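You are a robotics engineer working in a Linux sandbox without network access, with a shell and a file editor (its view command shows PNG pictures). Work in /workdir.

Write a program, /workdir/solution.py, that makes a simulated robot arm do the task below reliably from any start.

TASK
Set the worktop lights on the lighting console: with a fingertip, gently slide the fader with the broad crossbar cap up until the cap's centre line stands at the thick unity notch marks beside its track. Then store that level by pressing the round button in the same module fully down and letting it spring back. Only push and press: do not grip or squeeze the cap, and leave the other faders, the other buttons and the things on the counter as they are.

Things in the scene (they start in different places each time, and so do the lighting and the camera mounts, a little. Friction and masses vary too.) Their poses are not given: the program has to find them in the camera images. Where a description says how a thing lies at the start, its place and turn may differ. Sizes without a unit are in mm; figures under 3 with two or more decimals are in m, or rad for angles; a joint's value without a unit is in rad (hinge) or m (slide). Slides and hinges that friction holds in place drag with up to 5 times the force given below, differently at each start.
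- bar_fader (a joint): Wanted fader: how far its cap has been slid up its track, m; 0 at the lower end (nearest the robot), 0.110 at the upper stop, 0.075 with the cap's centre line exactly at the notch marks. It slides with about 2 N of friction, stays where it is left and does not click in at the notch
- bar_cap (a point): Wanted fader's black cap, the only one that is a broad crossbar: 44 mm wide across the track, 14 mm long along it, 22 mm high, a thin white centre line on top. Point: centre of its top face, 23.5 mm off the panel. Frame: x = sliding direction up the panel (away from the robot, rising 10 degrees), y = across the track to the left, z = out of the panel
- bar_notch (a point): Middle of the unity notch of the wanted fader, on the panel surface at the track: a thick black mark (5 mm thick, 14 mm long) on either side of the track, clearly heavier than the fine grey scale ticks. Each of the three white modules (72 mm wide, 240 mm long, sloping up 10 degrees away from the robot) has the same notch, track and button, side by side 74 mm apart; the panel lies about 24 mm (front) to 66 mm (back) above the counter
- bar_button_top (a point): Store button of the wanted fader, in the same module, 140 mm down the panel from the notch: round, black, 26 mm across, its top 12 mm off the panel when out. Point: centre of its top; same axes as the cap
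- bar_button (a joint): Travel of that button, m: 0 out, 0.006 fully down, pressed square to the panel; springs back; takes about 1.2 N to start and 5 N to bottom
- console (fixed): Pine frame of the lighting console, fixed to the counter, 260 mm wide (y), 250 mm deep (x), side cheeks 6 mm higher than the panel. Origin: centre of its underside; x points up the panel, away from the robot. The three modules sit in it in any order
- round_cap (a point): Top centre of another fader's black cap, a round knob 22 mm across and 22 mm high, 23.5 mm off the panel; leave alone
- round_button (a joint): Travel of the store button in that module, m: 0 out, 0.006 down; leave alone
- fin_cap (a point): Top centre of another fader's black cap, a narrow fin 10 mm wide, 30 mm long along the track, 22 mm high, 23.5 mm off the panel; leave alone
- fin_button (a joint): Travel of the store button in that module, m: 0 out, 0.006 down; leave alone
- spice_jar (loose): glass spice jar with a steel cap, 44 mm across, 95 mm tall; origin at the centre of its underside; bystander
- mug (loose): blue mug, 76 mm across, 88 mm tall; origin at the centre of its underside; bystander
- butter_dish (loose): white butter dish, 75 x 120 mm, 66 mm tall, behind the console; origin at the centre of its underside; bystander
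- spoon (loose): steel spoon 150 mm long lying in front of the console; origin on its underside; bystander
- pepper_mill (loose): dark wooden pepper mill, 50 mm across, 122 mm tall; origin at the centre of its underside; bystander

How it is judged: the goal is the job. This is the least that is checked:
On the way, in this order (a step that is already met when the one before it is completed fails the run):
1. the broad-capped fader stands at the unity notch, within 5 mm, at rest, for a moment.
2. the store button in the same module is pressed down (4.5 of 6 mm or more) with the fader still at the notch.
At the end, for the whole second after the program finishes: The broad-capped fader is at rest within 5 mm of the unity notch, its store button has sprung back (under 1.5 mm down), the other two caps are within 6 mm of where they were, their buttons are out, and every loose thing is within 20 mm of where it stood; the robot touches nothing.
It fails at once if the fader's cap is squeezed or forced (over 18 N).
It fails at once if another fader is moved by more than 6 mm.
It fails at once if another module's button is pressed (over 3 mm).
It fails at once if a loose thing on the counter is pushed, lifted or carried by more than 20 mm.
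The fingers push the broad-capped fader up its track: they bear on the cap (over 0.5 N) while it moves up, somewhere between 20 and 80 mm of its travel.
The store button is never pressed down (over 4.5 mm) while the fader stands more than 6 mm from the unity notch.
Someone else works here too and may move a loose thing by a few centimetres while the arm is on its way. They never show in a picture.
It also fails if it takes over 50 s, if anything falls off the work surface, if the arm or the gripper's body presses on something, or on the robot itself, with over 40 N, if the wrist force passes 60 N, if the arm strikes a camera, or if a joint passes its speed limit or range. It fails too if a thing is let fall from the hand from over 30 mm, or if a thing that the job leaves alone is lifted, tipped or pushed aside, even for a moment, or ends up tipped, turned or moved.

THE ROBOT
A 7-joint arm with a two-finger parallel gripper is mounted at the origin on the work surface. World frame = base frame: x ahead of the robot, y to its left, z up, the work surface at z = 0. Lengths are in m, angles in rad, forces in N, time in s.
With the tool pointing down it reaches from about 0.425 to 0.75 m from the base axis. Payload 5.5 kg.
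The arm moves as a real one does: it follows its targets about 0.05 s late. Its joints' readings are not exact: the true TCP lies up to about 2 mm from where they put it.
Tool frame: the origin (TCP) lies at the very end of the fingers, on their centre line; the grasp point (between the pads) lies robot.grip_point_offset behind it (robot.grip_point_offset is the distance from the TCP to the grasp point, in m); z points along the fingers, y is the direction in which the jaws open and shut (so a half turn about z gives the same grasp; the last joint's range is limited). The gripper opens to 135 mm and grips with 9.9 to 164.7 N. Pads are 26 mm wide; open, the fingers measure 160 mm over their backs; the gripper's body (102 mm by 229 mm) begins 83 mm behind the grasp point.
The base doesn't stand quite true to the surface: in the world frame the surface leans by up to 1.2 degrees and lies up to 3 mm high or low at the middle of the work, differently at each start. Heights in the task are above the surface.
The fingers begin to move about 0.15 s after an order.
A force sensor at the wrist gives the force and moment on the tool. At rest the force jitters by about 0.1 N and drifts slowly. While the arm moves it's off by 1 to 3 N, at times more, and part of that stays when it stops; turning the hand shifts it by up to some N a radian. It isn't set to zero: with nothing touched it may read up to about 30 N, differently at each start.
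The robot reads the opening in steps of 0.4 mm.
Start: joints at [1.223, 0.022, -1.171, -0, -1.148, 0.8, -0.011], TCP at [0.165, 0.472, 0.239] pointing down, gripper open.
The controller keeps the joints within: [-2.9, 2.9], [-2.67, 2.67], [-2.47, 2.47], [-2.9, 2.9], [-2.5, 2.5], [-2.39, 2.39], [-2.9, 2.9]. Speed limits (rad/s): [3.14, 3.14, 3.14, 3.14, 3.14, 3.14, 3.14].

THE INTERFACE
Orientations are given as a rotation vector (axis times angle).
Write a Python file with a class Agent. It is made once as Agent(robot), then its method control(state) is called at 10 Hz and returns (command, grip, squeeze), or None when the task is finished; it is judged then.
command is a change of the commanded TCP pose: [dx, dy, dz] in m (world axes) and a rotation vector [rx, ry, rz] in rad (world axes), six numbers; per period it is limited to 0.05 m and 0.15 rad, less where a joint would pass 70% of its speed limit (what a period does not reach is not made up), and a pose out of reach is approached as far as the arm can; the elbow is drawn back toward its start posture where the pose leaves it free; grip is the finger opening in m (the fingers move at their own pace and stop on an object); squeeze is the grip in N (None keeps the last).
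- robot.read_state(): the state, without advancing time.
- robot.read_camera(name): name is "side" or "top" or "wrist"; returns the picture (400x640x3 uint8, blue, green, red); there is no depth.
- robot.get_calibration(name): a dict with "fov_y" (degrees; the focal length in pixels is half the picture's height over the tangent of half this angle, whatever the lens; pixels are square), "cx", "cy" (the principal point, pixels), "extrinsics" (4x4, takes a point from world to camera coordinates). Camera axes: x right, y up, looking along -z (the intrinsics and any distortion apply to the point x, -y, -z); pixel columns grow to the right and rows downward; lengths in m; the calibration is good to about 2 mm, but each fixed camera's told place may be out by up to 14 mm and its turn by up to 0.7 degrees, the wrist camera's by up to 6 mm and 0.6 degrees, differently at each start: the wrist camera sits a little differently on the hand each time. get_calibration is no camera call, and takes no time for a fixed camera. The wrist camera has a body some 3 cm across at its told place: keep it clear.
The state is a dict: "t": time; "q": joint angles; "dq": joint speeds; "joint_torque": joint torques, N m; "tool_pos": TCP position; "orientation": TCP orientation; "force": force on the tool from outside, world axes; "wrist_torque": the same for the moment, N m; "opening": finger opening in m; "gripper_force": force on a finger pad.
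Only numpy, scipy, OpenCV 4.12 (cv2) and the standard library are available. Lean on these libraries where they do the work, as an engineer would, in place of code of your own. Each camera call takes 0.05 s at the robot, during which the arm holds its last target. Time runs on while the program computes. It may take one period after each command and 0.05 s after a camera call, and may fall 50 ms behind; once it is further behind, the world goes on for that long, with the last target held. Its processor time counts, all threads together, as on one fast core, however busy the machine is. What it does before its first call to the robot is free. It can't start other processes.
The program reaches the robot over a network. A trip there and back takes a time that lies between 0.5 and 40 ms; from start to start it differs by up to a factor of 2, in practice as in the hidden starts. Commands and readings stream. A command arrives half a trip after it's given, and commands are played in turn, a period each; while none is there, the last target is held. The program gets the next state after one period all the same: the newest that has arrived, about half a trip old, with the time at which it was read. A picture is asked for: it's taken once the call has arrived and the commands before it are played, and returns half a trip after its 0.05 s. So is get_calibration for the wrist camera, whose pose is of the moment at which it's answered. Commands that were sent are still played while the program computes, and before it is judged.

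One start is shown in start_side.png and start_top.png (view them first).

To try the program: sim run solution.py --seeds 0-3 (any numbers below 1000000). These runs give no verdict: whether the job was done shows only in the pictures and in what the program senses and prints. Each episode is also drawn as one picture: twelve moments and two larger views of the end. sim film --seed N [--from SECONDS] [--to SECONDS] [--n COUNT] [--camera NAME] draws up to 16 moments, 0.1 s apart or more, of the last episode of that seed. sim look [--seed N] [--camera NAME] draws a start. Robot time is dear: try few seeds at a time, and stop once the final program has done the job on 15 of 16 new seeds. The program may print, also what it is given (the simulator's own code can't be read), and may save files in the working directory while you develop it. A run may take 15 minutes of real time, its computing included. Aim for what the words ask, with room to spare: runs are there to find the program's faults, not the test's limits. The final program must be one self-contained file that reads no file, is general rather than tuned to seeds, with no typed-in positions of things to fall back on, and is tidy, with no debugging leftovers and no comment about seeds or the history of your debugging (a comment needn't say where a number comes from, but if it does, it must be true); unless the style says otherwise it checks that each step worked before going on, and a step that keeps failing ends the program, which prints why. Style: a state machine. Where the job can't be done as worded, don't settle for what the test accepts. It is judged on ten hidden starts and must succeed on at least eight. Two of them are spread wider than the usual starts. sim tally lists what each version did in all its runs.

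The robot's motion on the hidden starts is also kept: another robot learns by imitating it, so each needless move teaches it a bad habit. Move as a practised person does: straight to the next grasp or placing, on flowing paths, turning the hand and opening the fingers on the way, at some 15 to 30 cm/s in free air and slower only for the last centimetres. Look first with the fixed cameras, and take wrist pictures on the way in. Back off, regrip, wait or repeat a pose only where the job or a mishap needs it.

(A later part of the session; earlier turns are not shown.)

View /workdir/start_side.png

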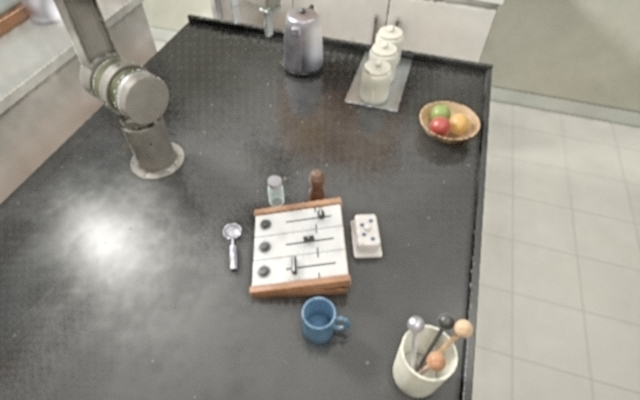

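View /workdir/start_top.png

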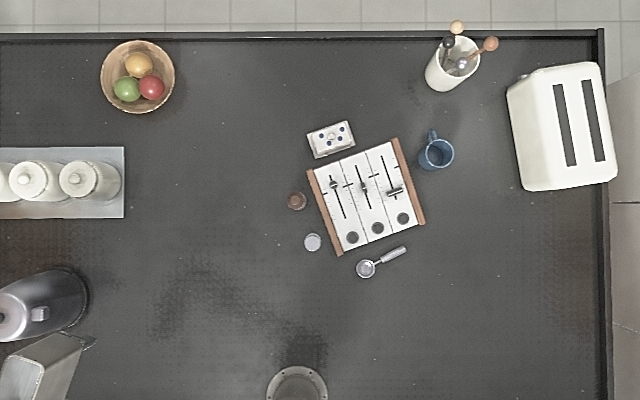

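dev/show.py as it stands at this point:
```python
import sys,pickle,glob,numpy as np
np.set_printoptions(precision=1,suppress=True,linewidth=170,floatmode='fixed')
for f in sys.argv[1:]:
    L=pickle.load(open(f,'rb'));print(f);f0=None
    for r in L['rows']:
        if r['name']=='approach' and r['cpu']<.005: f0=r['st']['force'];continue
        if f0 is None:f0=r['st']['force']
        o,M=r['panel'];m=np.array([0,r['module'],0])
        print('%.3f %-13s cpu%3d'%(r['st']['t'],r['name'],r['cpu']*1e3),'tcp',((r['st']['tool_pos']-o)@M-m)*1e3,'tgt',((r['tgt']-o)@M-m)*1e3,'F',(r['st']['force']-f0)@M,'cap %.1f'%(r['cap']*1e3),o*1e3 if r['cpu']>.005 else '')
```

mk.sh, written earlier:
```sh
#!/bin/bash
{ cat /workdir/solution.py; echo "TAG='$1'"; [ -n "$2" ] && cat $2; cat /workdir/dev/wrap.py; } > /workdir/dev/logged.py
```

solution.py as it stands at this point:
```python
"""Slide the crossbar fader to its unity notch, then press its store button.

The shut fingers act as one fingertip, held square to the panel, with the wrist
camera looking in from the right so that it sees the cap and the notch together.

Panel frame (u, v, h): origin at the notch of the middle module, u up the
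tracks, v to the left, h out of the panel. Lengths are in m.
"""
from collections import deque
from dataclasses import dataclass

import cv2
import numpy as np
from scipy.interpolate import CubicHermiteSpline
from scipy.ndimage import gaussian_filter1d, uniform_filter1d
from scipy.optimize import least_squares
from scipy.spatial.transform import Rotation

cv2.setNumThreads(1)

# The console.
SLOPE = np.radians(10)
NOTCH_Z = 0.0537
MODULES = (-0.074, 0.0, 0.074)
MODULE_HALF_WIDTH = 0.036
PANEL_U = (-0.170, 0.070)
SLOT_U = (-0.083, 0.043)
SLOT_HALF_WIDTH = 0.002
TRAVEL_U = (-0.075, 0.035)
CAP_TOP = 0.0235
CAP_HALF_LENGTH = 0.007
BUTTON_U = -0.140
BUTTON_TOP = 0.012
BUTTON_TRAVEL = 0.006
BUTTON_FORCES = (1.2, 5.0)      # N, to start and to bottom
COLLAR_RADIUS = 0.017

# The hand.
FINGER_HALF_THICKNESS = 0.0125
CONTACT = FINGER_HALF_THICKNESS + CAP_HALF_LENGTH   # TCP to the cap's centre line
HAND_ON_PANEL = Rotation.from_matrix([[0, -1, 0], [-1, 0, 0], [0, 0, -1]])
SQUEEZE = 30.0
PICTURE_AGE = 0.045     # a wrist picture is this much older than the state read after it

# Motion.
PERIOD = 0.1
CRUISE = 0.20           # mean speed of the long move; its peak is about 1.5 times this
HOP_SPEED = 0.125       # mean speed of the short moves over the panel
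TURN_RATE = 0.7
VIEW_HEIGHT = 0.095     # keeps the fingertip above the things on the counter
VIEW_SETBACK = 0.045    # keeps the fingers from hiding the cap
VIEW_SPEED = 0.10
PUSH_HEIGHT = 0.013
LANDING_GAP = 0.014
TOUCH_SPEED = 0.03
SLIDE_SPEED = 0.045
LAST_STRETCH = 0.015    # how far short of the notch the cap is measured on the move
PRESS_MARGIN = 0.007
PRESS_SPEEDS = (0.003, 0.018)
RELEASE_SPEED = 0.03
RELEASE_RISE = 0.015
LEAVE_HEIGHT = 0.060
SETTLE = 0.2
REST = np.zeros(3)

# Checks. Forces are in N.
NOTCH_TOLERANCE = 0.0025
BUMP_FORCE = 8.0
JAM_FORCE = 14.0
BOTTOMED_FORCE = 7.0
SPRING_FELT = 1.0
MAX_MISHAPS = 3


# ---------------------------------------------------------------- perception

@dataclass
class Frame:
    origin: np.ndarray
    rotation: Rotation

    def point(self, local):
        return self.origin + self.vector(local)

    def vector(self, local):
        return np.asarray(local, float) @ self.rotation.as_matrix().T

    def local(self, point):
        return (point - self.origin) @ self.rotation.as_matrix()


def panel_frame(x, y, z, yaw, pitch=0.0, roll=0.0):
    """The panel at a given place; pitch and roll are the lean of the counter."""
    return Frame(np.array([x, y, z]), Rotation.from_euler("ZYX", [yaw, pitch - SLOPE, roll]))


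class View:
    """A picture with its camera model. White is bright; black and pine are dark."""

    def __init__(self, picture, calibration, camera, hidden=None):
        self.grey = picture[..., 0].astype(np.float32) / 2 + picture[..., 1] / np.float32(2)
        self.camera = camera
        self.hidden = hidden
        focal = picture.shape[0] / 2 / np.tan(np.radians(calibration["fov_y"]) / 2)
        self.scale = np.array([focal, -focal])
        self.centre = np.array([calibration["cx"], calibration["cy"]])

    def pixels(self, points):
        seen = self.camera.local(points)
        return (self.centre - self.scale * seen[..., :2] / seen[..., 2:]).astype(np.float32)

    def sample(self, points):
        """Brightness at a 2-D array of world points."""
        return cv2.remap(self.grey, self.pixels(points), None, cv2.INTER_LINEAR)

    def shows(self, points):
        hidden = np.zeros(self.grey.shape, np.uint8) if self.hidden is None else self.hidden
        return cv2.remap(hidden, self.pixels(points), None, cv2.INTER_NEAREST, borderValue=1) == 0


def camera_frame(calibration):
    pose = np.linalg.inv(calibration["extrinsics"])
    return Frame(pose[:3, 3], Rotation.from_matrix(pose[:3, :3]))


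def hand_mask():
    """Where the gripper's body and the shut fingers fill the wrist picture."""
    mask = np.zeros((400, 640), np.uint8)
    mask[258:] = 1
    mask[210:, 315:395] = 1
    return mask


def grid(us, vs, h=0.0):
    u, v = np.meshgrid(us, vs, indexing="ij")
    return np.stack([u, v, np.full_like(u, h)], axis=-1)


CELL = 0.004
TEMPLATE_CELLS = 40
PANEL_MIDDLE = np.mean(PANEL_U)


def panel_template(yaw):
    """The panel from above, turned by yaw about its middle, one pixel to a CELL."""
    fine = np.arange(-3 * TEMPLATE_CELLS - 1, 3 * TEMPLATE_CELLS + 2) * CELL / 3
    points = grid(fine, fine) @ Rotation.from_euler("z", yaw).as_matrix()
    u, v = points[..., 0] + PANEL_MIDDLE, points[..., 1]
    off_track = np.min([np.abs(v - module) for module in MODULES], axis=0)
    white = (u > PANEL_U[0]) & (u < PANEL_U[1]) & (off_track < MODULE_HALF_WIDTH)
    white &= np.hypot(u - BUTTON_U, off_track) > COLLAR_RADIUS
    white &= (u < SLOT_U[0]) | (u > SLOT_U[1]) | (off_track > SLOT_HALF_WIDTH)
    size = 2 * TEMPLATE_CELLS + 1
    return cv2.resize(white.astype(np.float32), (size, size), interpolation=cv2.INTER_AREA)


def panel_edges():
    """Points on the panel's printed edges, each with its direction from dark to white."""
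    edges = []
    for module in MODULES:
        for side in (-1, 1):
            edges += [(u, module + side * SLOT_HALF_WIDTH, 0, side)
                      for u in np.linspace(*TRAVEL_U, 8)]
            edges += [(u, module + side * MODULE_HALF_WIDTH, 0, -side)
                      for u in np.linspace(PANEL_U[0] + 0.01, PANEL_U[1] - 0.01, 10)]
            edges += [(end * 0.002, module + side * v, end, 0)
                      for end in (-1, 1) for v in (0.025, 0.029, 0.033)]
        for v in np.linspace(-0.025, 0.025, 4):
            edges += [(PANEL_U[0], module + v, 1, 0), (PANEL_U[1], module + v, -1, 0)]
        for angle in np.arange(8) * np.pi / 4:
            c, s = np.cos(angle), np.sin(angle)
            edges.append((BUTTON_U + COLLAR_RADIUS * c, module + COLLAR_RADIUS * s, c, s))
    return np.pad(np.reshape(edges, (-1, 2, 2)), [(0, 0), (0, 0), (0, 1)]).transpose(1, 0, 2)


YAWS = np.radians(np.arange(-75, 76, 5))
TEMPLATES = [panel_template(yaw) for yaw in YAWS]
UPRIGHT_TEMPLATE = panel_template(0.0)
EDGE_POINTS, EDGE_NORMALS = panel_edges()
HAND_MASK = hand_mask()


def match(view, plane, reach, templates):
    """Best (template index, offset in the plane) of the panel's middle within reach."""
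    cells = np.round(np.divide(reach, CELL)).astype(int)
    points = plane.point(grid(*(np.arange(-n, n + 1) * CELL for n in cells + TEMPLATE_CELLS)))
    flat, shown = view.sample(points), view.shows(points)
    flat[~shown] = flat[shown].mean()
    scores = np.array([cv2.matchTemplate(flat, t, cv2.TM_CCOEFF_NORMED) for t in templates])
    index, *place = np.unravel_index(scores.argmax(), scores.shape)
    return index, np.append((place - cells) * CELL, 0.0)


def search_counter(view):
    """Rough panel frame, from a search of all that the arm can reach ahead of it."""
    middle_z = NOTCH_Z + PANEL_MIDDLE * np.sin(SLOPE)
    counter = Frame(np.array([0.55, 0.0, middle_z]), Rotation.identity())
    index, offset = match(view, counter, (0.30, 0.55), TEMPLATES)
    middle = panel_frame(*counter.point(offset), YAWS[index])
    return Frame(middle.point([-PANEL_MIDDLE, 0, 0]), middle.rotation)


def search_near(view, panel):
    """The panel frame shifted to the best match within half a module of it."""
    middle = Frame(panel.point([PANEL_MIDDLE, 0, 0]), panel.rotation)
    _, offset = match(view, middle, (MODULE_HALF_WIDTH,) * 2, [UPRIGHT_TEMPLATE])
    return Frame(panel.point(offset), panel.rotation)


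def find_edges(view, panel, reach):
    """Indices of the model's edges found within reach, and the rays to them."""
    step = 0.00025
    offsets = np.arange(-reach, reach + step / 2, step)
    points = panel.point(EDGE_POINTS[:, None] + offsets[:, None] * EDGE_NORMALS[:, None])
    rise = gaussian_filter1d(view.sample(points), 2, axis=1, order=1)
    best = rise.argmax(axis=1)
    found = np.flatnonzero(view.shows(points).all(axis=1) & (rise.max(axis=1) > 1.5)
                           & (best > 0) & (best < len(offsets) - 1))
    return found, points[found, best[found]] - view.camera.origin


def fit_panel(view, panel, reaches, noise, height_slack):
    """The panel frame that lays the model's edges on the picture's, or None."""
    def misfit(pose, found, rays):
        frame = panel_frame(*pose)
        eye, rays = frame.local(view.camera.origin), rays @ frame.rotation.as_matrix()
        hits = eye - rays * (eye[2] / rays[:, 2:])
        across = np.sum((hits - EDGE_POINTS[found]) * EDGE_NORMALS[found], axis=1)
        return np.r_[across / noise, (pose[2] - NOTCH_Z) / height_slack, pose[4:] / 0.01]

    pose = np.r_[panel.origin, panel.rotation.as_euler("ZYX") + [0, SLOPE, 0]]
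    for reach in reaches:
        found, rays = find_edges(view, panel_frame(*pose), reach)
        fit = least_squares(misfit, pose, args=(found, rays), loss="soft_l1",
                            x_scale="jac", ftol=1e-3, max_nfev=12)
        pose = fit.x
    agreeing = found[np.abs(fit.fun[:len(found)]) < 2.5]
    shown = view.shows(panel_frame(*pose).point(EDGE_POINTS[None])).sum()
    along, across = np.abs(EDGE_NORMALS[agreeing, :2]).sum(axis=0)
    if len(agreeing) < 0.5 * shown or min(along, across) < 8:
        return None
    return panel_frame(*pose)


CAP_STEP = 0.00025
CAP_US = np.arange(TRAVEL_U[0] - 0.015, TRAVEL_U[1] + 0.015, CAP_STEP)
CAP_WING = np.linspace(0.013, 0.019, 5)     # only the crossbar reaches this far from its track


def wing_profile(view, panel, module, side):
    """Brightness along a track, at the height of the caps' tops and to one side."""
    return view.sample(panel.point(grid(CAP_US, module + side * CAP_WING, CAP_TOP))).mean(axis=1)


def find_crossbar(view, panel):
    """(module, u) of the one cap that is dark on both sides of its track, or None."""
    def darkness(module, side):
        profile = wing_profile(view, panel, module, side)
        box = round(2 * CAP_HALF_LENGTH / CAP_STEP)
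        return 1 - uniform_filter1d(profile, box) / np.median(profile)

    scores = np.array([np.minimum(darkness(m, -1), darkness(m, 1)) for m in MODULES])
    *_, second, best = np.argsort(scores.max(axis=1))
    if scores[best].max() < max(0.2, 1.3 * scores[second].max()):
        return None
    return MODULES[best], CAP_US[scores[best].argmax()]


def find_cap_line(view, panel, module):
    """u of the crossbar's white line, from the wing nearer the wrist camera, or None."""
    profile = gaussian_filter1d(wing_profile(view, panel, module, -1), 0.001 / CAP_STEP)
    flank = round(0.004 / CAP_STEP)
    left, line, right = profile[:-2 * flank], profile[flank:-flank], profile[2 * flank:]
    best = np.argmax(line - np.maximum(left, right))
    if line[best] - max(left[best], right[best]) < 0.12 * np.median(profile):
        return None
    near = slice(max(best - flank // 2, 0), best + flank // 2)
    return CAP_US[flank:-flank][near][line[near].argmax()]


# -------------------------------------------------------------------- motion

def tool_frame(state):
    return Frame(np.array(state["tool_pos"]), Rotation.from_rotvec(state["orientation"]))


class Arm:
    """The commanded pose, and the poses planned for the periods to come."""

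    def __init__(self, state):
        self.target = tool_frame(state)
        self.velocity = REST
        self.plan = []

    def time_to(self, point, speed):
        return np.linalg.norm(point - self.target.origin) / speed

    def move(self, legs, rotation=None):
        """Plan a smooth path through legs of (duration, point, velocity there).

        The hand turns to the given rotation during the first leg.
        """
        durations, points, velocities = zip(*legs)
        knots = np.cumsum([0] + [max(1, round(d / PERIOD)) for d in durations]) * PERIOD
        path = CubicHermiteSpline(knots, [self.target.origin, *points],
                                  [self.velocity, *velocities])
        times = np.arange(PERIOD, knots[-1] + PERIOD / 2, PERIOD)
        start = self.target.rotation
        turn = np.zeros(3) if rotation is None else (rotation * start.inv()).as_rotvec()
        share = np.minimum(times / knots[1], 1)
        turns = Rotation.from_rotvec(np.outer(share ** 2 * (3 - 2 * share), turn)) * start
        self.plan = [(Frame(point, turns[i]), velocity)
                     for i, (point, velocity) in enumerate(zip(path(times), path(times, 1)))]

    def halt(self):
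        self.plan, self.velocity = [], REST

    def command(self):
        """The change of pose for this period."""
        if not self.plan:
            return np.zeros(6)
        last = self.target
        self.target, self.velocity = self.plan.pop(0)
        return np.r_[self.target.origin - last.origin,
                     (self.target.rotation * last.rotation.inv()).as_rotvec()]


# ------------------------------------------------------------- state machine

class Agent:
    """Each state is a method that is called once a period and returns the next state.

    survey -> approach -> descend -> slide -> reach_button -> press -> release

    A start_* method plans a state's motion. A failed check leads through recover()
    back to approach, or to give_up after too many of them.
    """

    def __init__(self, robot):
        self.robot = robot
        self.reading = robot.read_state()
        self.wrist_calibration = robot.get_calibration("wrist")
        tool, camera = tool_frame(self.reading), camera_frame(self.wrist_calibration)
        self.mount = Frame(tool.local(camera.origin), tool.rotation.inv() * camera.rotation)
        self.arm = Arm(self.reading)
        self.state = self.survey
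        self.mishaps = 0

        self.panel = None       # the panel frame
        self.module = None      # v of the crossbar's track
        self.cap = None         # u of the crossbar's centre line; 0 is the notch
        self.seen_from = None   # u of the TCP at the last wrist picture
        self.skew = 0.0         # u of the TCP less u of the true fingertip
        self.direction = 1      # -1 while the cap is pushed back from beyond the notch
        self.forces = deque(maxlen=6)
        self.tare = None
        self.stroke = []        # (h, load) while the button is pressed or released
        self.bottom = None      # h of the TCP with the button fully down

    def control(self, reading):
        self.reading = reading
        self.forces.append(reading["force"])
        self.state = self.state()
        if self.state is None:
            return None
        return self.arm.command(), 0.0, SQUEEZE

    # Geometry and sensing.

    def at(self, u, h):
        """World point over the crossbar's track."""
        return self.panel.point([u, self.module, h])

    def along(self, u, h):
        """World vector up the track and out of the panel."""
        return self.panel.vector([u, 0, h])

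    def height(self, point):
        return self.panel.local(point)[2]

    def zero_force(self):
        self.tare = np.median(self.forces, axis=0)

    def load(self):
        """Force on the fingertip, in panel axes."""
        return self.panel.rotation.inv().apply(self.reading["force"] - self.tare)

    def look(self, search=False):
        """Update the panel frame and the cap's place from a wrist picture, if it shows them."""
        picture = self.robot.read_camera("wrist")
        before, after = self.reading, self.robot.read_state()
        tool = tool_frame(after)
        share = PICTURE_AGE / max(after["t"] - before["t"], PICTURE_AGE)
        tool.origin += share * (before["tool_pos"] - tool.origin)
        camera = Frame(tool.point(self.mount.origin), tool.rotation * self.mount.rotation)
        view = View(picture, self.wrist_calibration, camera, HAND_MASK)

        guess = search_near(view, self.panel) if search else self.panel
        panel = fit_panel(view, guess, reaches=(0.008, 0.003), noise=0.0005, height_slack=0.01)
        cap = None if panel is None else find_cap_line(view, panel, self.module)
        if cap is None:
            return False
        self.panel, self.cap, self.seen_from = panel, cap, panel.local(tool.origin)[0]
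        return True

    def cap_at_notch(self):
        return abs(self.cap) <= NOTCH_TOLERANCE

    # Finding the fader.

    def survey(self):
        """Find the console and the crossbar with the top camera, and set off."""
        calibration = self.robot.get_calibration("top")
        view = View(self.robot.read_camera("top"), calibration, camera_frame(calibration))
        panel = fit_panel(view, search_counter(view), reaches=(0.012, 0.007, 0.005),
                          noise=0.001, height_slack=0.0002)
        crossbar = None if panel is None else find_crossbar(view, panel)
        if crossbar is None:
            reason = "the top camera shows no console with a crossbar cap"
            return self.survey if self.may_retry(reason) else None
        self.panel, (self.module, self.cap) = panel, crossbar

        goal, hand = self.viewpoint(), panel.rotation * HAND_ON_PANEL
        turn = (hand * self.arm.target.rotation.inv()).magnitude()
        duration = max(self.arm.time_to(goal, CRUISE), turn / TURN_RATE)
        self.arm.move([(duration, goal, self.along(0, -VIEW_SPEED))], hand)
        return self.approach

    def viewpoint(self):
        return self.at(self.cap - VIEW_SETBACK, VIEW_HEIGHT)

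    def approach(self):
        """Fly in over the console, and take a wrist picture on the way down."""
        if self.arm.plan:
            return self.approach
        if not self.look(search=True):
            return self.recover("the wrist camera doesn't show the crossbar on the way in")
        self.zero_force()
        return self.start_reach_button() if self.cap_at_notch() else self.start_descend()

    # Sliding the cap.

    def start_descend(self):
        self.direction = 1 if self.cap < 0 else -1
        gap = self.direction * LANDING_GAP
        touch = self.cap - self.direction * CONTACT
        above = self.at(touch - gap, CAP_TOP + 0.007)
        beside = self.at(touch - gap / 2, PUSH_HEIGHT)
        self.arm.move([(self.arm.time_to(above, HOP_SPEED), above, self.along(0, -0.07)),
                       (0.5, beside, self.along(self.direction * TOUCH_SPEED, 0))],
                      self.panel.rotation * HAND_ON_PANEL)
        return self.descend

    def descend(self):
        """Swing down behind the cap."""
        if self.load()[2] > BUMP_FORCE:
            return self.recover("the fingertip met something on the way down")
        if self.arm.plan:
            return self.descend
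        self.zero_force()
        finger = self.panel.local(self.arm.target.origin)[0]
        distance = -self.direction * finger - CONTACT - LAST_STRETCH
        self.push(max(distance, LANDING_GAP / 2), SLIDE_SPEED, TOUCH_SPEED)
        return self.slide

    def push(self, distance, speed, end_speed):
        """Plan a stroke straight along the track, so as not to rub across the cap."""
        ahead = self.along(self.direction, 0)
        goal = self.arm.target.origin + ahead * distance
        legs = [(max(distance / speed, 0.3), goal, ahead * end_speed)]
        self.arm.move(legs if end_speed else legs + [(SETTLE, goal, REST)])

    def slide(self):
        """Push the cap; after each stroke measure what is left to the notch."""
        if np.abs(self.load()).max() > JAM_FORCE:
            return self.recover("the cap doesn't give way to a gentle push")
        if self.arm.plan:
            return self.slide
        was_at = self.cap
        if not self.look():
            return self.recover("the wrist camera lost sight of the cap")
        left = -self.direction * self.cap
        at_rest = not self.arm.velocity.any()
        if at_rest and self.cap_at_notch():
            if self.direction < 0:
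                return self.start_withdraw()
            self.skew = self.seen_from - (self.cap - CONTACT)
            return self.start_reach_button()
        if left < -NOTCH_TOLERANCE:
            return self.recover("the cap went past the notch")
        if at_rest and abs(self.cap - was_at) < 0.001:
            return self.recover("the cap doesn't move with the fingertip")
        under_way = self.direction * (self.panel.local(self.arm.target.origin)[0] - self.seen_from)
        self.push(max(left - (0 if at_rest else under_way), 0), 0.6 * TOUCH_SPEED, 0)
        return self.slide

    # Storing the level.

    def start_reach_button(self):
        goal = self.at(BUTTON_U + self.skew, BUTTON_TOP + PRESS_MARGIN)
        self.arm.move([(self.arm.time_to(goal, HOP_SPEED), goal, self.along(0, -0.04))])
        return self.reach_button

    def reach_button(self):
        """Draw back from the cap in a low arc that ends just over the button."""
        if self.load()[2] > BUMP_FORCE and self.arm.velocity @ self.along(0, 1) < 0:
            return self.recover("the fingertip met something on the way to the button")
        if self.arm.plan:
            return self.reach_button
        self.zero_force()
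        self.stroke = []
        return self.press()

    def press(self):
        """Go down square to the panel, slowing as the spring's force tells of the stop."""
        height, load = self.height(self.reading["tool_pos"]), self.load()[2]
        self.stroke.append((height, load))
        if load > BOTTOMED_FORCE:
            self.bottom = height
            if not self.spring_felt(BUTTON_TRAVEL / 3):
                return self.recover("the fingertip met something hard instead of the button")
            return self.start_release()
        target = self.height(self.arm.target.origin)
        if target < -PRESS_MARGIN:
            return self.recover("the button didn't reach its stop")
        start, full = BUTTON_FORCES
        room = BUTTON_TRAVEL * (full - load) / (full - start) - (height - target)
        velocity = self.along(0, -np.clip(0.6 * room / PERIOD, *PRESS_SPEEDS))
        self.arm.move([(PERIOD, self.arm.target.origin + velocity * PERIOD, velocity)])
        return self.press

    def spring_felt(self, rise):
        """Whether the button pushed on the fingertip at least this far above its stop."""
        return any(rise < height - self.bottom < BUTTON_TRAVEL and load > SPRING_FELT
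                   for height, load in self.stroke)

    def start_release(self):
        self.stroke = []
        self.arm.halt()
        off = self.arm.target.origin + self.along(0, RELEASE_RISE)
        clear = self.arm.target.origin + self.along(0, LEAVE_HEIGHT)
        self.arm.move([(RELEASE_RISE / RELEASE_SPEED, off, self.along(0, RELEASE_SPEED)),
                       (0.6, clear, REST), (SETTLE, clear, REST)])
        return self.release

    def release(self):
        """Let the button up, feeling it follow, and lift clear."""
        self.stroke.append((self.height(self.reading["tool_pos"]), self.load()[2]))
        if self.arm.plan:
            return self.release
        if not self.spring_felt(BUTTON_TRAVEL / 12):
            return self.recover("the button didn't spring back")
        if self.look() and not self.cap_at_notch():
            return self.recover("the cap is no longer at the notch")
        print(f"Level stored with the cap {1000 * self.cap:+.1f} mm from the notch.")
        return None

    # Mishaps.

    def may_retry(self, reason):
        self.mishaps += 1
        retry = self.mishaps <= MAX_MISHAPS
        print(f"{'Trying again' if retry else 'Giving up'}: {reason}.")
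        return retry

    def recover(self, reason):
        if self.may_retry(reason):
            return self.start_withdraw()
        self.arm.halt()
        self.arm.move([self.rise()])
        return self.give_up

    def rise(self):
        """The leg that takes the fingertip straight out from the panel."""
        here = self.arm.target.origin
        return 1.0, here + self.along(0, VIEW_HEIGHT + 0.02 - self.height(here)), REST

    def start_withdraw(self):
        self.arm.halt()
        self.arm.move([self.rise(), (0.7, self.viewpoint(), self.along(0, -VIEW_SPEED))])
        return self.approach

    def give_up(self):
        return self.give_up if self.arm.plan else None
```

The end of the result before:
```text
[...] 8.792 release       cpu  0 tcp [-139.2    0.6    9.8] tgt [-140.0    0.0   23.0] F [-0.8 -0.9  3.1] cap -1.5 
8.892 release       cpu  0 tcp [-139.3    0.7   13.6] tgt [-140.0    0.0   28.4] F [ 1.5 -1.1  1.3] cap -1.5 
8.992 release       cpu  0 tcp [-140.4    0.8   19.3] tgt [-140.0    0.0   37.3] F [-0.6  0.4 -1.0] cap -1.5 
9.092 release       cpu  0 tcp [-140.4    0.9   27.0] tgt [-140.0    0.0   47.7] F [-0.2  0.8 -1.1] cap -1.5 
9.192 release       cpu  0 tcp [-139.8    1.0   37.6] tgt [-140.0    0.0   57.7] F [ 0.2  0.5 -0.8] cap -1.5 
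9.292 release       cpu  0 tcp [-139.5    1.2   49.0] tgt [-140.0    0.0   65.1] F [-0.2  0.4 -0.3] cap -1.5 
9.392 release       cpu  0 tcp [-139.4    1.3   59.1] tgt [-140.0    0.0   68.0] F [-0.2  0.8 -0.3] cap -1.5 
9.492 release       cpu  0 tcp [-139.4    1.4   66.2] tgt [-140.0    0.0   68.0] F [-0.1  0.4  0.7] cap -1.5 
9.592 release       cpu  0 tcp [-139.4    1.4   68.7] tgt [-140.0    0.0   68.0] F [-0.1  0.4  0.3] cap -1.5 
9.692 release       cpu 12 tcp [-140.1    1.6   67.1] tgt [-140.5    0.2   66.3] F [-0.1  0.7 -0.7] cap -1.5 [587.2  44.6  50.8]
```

```bash
cd /workdir; python3 - <<'E'
s=open('solution.py').read()
a=s.index('    def descend(self):');b=s.index('    # Storing the level.')
s=s[:a]+'''    def descend(self):
        """Swing down behind the cap."""
        if self.load()[2] > BUMP_FORCE:
            return self.recover("the fingertip met something on the way down")
        if self.arm.plan:
            return self.descend
        self.zero_force()
        self.push_to, self.measured = -self.direction * CONTACT, False
        return self.slide()

    def slide(self):
        """Push the cap up to the notch, measuring the last stretch on the way."""
        load = self.load()
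        if np.abs(load).max() > JAM_FORCE:
            return self.recover("the cap doesn't give way to a gentle push")
        left = self.left_to_push()
        if left < LAST_STRETCH and not self.measured:
            if not self.look():
                return self.recover("the wrist camera lost sight of the cap")
            self.push_to, self.measured = self.seen_from - self.cap, True
            left = self.left_to_push()
        slowest, fastest = SLIDE_SPEEDS
        if left < slowest * PERIOD / 2:
            self.arm.halt()
            self.arm.move([(PERIOD, self.arm.target.origin, REST)])
            return self.check_notch
        if -self.direction * load[0] < TOUCH_FORCE:
            fastest = TOUCH_SPEED
        speed = np.clip(left / SLIDE_BRAKING, slowest, fastest)
        self.arm.glide(self.panel.vector([self.direction * speed, *(GIVE * load[1:])]))
        return self.slide

    def left_to_push(self):
        coming_to = self.reading["tool_pos"] + self.arm.velocity * ARM_LAG
        return self.direction * (self.push_to - self.panel.local(coming_to)[0])

    def check_notch(self):
        """With the cap at rest, see that its line stands at the notch."""
        if self.arm.plan:
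            return self.check_notch
        was_at = self.cap
        if not self.look():
            return self.recover("the wrist camera lost sight of the cap")
        if -self.direction * self.cap > SHORT_TOLERANCE:
            if abs(self.cap - was_at) < SHORT_TOLERANCE / 2:
                return self.recover("the cap doesn't move with the fingertip")
            self.push_to = self.seen_from - self.cap
            return self.slide
        if not self.cap_at_notch():
            return self.recover("the cap went past the notch")
        if self.direction < 0:
            return self.start_withdraw()    # the cap is between the fingertip and the button
        self.skew = self.seen_from - (self.cap - CONTACT)
        return self.start_reach_button()

'''+s[b:]
def rep(a,b):
    global s
    assert s.count(a)==1,a
    s=s.replace(a,b)
rep("SLIDE_SPEED = 0.045\n","SLIDE_SPEEDS = (0.005, 0.05)\nSLIDE_BRAKING = 0.25    # s; the speed is what is left to push over this\nGIVE = 0.0003           # m/s per N that the fingertip yields across the track\n")
rep("LAST_STRETCH = 0.015 ","LAST_STRETCH = 0.016 ")
rep("PERIOD = 0.1\n","PERIOD = 0.1\nARM_LAG = 0.08\n")
rep("RELEASE_SPEED = 0.03","RELEASE_SPEED = 0.025")
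rep("NOTCH_TOLERANCE = 0.0025\n","NOTCH_TOLERANCE = 0.003\nSHORT_TOLERANCE = 0.0015    # a cap further short than this is pushed on\nTOUCH_FORCE = 1.2\n")
rep("SPRING_FELT = 1.0","SPRING_FELT = 0.8")
rep("BUTTON_TRAVEL / 12","BUTTON_TRAVEL / 20")
rep('''    def halt(self):''','''    def glide(self, velocity):
        """Plan one period at this velocity."""
        self.plan = [(Frame(self.target.origin + velocity * PERIOD, self.target.rotation), velocity)]

    def halt(self):''')
rep('''        velocity = self.along(0, -np.clip(0.6 * room / PERIOD, *PRESS_SPEEDS))
        self.arm.move([(PERIOD, self.arm.target.origin + velocity * PERIOD, velocity)])
''','''        self.arm.glide(self.along(0, -np.clip(room / PRESS_BRAKING, *PRESS_SPEEDS)))
''')
rep("PRESS_SPEEDS = (0.003, 0.018)\n","PRESS_SPEEDS = (0.003, 0.018)\nPRESS_BRAKING = 0.17\n")
rep('''        self.skew = 0.0 ''','''        self.push_to = None     # u of the TCP that brings the cap to the notch
        self.measured = False   # whether push_to was measured with the cap on the fingertip
        self.skew = 0.0 ''')
rep('''        self.panel, self.cap, self.seen_from =''','''        panel.origin += panel.vector([0, 0, HEIGHT_TRUST * (NOTCH_Z - panel.origin[2])])
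        self.panel, self.cap, self.seen_from =''')
rep("PICTURE_AGE = 0.045 ","HEIGHT_TRUST = 0.6      # weight of the console's known height against the wrist camera's\nPICTURE_AGE = 0.045 ")
rep("slide -> reach_button -> press","slide -> check_notch -> reach_button -> press")
rep('''        if self.load()[2] > BUMP_FORCE and self.arm.velocity @ self.along(0, 1) < 0:
''','''        sinking = self.arm.velocity @ self.along(0, 1) < 0
        if sinking and self.load()[2] > BUMP_FORCE:
''')
open('solution.py','w').write(s)
E
cat > dev/stats.py <<'E'
import sys,pickle,numpy as np
for f in sys.argv[1:]:
    L=pickle.load(open(f,'rb'));R=L['rows'];names=[r['name'] for r in R]
    def loc(r,p=None):
        o,M=r['panel'];return ((r['st']['tool_pos'] if p is None else p)-o)@M-[0,r['module'],0]
    try:
        pr=[r for r in R if r['name'] in('press','release','leave')];b=min(pr,key=lambda r:loc(r)[2]);bt=loc(b)[2]
        sl=[r for r in R if r['name'] in('slide','check_notch')];de=[r for r in R if r['name']=='descend'];t=np.median([r['st']['force'] for r in de[-6:]],0)
        F=np.array([(r['st']['force']-t)@r['panel'][1] for r in sl]);hs=np.array([loc(r)[2] for r in sl])-(bt-.006)
        Fp=np.array([(r['st']['force']-t)@r['panel'][1] for r in pr]);o,M=b['panel']
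        P=np.array([r['st']['tool_pos'] for r in R]);T=np.array([r['st']['t'] for r in R]);v=np.linalg.norm(np.diff(P,axis=0),axis=1)/np.diff(T)
        print('%-16s yaw %3.0f mod %2.0f cap0 %5.1f end %4.1f/%4.1f skew %4.1f z %4.1f bottom %4.1f truez %4.1f pushh %4.1f-%4.1f drag %4.1f tang %4.1f |F| %4.1f press %4.1f vmax %.2f T %.1f pics %d cpu %d'%(f[5:-4],np.degrees(np.arctan2(M[1,0],M[0,0])),b['module']/.074,de[0]['cap']*1e3+75,b['cap']*1e3,R[-1]['cap']*1e3,(loc(sl[-1])[0]-sl[-1]['cap'])*1e3+19.5,o[2]*1e3,bt*1e3,(o[2]+bt-.006)*1e3,hs.min()*1e3,hs.max()*1e3,np.median(-F[len(F)//2:,0]),np.linalg.norm(F[:,1:],axis=1).max(),np.linalg.norm(F,axis=1).max(),Fp[:,2].max(),v.max(),T[-1],sum(e[0]=='wrist' for e in L['ev']),max(r['cpu'] for r in R[1:])*1e3))
    except Exception as e:print(f,'incomplete',e)
E
python3 dev/stats.py data/a_* data/b_*; dev/mk.sh c; sim run dev/logged.py --seeds 4-5;  sim run dev/logged.py --seeds 8-9; python3 dev/stats.py data/c_*; python3 dev/show.py data/c_587* | grep -v -e descend -e reach_
```

```text
a_555_254        yaw  27 mod  1 cap0  15.8 end  2.0/ 1.8 skew -8.0 z 53.8 bottom  6.0 truez 53.9 pushh  8.7-12.4 drag  5.3 tang  5.3 |F|  7.8 press 14.7 vmax 0.30 T 10.8 pics 4 cpu 14
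a_665_-125       yaw -25 mod  0 cap0  26.8 end  1.3/ 1.3 skew -2.4 z 56.3 bottom  5.3 truez 55.5 pushh  9.4-13.2 drag  2.3 tang  2.6 |F|  3.8 press 20.7 vmax 0.29 T 12.6 pics 4 cpu 18
b_581_-21        yaw -22 mod  1 cap0  21.3 end -2.2/-2.5 skew -1.6 z 50.3 bottom 11.0 truez 55.3 pushh  5.1- 7.3 drag 10.0 tang  4.5 |F| 11.3 press 12.2 vmax 0.29 T 9.1 pics 4 cpu 16
b_587_48         yaw   2 mod  0 cap0  11.8 end -1.5/-1.5 skew  0.0 z 49.9 bottom  9.2 truez 53.1 pushh  6.9-10.0 drag  7.2 tang  9.0 |F| 11.6 press 14.1 vmax 0.29 T 9.7 pics 4 cpu 15
b_701_-85        yaw -27 mod  0 cap0  10.8 end -1.7/-1.5 skew  0.5 z 56.7 bottom  2.1 truez 52.8 pushh 13.8-16.9 drag  8.7 tang  7.0 |F| 11.2 press 10.7 vmax 0.29 T 10.6 pics 4 cpu 15
b_726_75         yaw  -9 mod -1 cap0  25.3 end  0.0/-0.2 skew -2.8 z 59.9 bottom  4.2 truez 58.1 pushh 12.0-15.7 drag  2.8 tang  3.6 |F|  4.7 press 12.2 vmax 0.30 T 9.7 pics 4 cpu 14
seed 4: ran (10.8 s)
  peaks (forces smoothed over 0.04 s; joint_speed as a share of its limit): {'wrist_N': 15.21, 'joint_speed': 0.18}
  printed:
    Level stored with the cap +0.3 mm from the notch.
    log c_581_-21
seed 5: ran (11.1 s)
  peaks (forces smoothed over 0.04 s; joint_speed as a share of its limit): {'wrist_N': 11.13, 'joint_speed': 0.29}
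  printed:
    Level stored with the cap +0.3 mm from the notch.
    log c_587_48
seed 4 drawn, picture: /workdir/pics/film_18_4.png
seed 5 drawn, picture: /workdir/pics/film_18_5.png
2 run
seed 8: ran (10.45 s)
  peaks (forces smoothed over 0.04 s; joint_speed as a share of its limit): {'wrist_N': 13.05, 'joint_speed': 0.28}
  printed:
    Level stored with the cap +0.3 mm from the notch.
    log c_620_205
seed 9: ran (11.22 s)
  peaks (forces smoothed over 0.04 s; joint_speed as a share of its limit): {'wrist_N': 10.38, 'joint_speed': 0.26}
  printed:
    Level stored with the cap +0.5 mm from the notch.
    log c_698_-31
seed 8 drawn, picture: /workdir/pics/film_20_8.png
seed 9 drawn, picture: /workdir/pics/film_20_9.png
2 run
c_581_-21        yaw -22 mod  1 cap0  21.3 end  0.5/ 0.3 skew -1.5 z 52.4 bottom  9.1 truez 55.5 pushh  7.0- 8.8 drag  9.9 tang  2.9 |F| 11.2 press 13.9 vmax 0.29 T 9.4 pics 4 cpu 15
c_587_48         yaw   2 mod  0 cap0  11.8 end  0.3/ 0.3 skew -0.1 z 52.2 bottom  6.8 truez 52.9 pushh  9.4-12.3 drag  7.2 tang  7.7 |F| 11.0 press 11.3 vmax 0.29 T 9.7 pics 4 cpu 13
c_620_205        yaw   8 mod  0 cap0  22.5 end  0.3/ 0.3 skew -3.2 z 53.4 bottom  3.8 truez 51.2 pushh 12.3-14.9 drag  4.4 tang  5.1 |F|  7.8 press 13.5 vmax 0.29 T 9.1 pics 4 cpu 14
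c_698_-31        yaw   2 mod  1 cap0  28.3 end  0.5/ 0.5 skew  1.3 z 52.7 bottom  3.7 truez 50.4 pushh 12.4-15.5 drag  3.9 tang  3.4 |F|  5.4 press 10.3 vmax 0.30 T 9.8 pics 4 cpu 13
data/c_587_48.pkl
0.025 survey        cpu 78 tcp [-369.4  433.9  258.1] tgt [-368.3  432.1  257.8] F [0.0 0.0 0.0] cap -61.0 [587.2  48.4  53.6]
2.808 approach      cpu 13 tcp [-108.5    6.1  105.5] tgt [-106.1    6.2   81.5] F [ 0.7  0.3 -0.1] cap -63.2 [586.7  44.7  52.5]
4.000 slide         cpu  0 tcp [-92.5  -0.1  10.1] tgt [-83.7   0.0  13.0] F [-0.7  0.5 -1.3] cap -63.2 
4.100 slide         cpu  0 tcp [-86.8   0.0  10.9] tgt [-80.7   0.0  13.0] F [-0.2  0.6 -0.4] cap -63.2 
4.200 slide         cpu  0 tcp [-82.4   0.1  11.9] tgt [-75.7   0.0  12.9] F [-4.3  0.4 -3.5] cap -63.2 
4.300 slide         cpu  0 tcp [-82.1   0.1  11.9] tgt [-70.7   0.0  12.9] F [-8.7  0.0 -0.1] cap -63.2 
4.400 slide         cpu  0 tcp [-77.5   0.1  12.0] tgt [-65.7  -0.0  13.0] F [-6.9 -1.2 -0.3] cap -63.2 
4.500 slide         cpu  0 tcp [-72.3   0.1  12.0] tgt [-60.7  -0.1  13.0] F [-7.5 -2.2 -0.2] cap -63.2 
4.600 slide         cpu  0 tcp [-67.3   0.2  12.1] tgt [-55.7  -0.3  13.0] F [-7.3 -4.5  0.1] cap -63.2 
4.700 slide         cpu  0 tcp [-62.2   0.2  12.1] tgt [-50.7  -0.5  13.1] F [-7.4 -5.8  0.5] cap -63.2 
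4.800 slide         cpu  0 tcp [-57.2   0.2  12.2] tgt [-45.7  -0.7  13.1] F [-7.8 -7.2  0.1] cap -63.2 
4.900 slide         cpu  0 tcp [-52.2   0.3  12.2] tgt [-40.7  -0.9  13.1] F [-7.8 -7.1  0.5] cap -63.2 
5.000 slide         cpu  1 tcp [-47.2   0.2  12.3] tgt [-35.7  -1.0  13.2] F [-8.0 -3.3  0.9] cap -63.2 
5.100 slide         cpu  0 tcp [-42.1   0.1  12.3] tgt [-30.7  -1.1  13.2] F [-7.3 -0.9  0.8] cap -63.2 
5.200 slide         cpu 10 tcp [-37.3   0.1  12.9] tgt [-25.9  -1.1  13.8] F [-7.5 -1.3  1.2] cap -15.7 [587.0  44.6  52.3]
5.392 slide         cpu  0 tcp [-32.0   0.1  12.9] tgt [-22.5  -1.1  13.8] F [-8.5 -1.3  1.0] cap -15.7 
5.492 slide         cpu  0 tcp [-27.7   0.1  13.0] tgt [-20.3  -1.3  13.9] F [-7.0 -3.0 -0.3] cap -15.7 
5.592 slide         cpu  0 tcp [-24.1   0.2  13.0] tgt [-19.1  -1.4  13.9] F [-6.7 -3.5 -0.1] cap -15.7 
5.692 slide         cpu  0 tcp [-22.1   0.0  13.0] tgt [-18.4  -1.4  13.9] F [-7.0  0.2  0.1] cap -15.7 
5.792 slide         cpu  0 tcp [-20.9   0.0  13.0] tgt [-17.9  -1.4  13.9] F [-7.1  0.9  0.2] cap -15.7 
5.892 slide         cpu  0 tcp [-20.3   0.0  13.0] tgt [-17.4  -1.4  14.0] F [-7.2  0.8  0.1] cap -15.7 
5.992 slide         cpu  0 tcp [-19.9   0.0  13.0] tgt [-17.4  -1.4  14.0] F [-7.1  0.9 -0.0] cap -15.7 
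6.092 check_notch   cpu 10 tcp [-19.3   0.1  13.1] tgt [-20.7  -1.3  14.5] F [-6.9  0.8 -0.5] cap 0.3 [586.8  44.6  52.2]
7.292 press         cpu  0 tcp [-138.7   -0.8   19.5] tgt [-140.0    0.0   15.4] F [-0.6  0.3 -1.0] cap 0.3 
7.392 press         cpu  0 tcp [-139.9   -0.4   17.6] tgt [-140.0    0.0   13.6] F [ 0.1  0.1 -1.1] cap 0.3 
7.492 press         cpu  0 tcp [-140.9    0.0   16.2] tgt [-140.0    0.0   11.8] F [ 0.3  0.8 -0.7] cap 0.3 
7.592 press         cpu  0 tcp [-140.8    0.4   14.8] tgt [-140.0    0.0   10.0] F [-0.3  0.5 -0.8] cap 0.3 
7.692 press         cpu  0 tcp [-139.4    0.6   13.7] tgt [-140.0    0.0    8.2] F [-0.3  0.5 -0.7] cap 0.3 
7.792 press         cpu  0 tcp [-138.8    0.7   12.4] tgt [-140.0    0.0    7.6] F [-0.5  0.1  1.1] cap 0.3 
7.892 press         cpu  0 tcp [-138.7    0.7   10.3] tgt [-140.0    0.0    6.5] F [ 0.0 -0.0  1.6] cap 0.3 
7.992 press         cpu  0 tcp [-138.7    0.7    9.0] tgt [-140.0    0.0    6.2] F [0.8 0.0 2.7] cap 0.3 
8.092 press         cpu  0 tcp [-138.7    0.7    7.7] tgt [-140.0    0.0    5.9] F [1.6 0.2 3.4] cap 0.3 
8.192 press         cpu  0 tcp [-138.7    0.7    7.2] tgt [-140.0    0.0    5.6] F [2.1 0.3 4.0] cap 0.3 
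8.292 press         cpu  0 tcp [-138.7    0.7    6.8] tgt [-140.0   -0.0    6.4] F [1.7 0.4 7.6] cap 0.3 
8.392 release       cpu  0 tcp [-138.7    0.7    6.8] tgt [-140.0    0.0    8.4] F [ 0.8  0.3 10.2] cap 0.3 
8.492 release       cpu  0 tcp [-138.7    0.7    6.8] tgt [-140.0    0.0   11.2] F [ 0.7  0.2 10.2] cap 0.3 
8.592 release       cpu  0 tcp [-138.7    0.7    6.8] tgt [-140.0    0.0   14.5] F [ 0.6  0.3 10.4] cap 0.3 
8.692 release       cpu  0 tcp [-138.7    0.7    6.8] tgt [-140.0   -0.0   17.8] F [ 0.7  0.2 10.2] cap 0.3 
8.792 release       cpu  0 tcp [-138.8    0.7    8.3] tgt [-140.0   -0.0   20.6] F [ 3.2 -0.5  3.2] cap 0.3 
8.892 release       cpu  0 tcp [-140.3    0.8   12.3] tgt [-140.0    0.0   25.7] F [1.5 0.5 0.9] cap 0.3 
8.992 release       cpu  0 tcp [-142.0    0.8   17.2] tgt [-140.0    0.0   34.5] F [-0.7  0.4 -1.1] cap 0.3 
9.092 release       cpu  0 tcp [-141.0    1.0   24.6] tgt [-140.0    0.0   45.0] F [-0.1  0.8 -1.1] cap 0.3 
9.192 release       cpu  0 tcp [-140.3    1.1   35.0] tgt [-140.0   -0.0   55.1] F [ 0.2  0.5 -0.8] cap 0.3 
9.292 release       cpu  0 tcp [-139.8    1.3   46.4] tgt [-140.0    0.0   62.6] F [-0.2  0.4 -0.3] cap 0.3 
9.392 release       cpu  0 tcp [-139.6    1.5   56.6] tgt [-140.0    0.0   65.6] F [-0.2  0.8 -0.3] cap 0.3 
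9.492 release       cpu  0 tcp [-139.5    1.6   63.8] tgt [-140.0    0.0   65.6] F [-0.1  0.4  0.7] cap 0.3 
9.592 release       cpu  0 tcp [-139.6    1.7   66.4] tgt [-140.0    0.0   65.6] F [-0.1  0.5  0.3] cap 0.3 
9.692 release       cpu 11 tcp [-140.1    1.8   65.4] tgt [-140.5    0.1   64.6] F [-0.1  0.7 -0.8] cap 0.3 [586.9  44.4  52.6]
```

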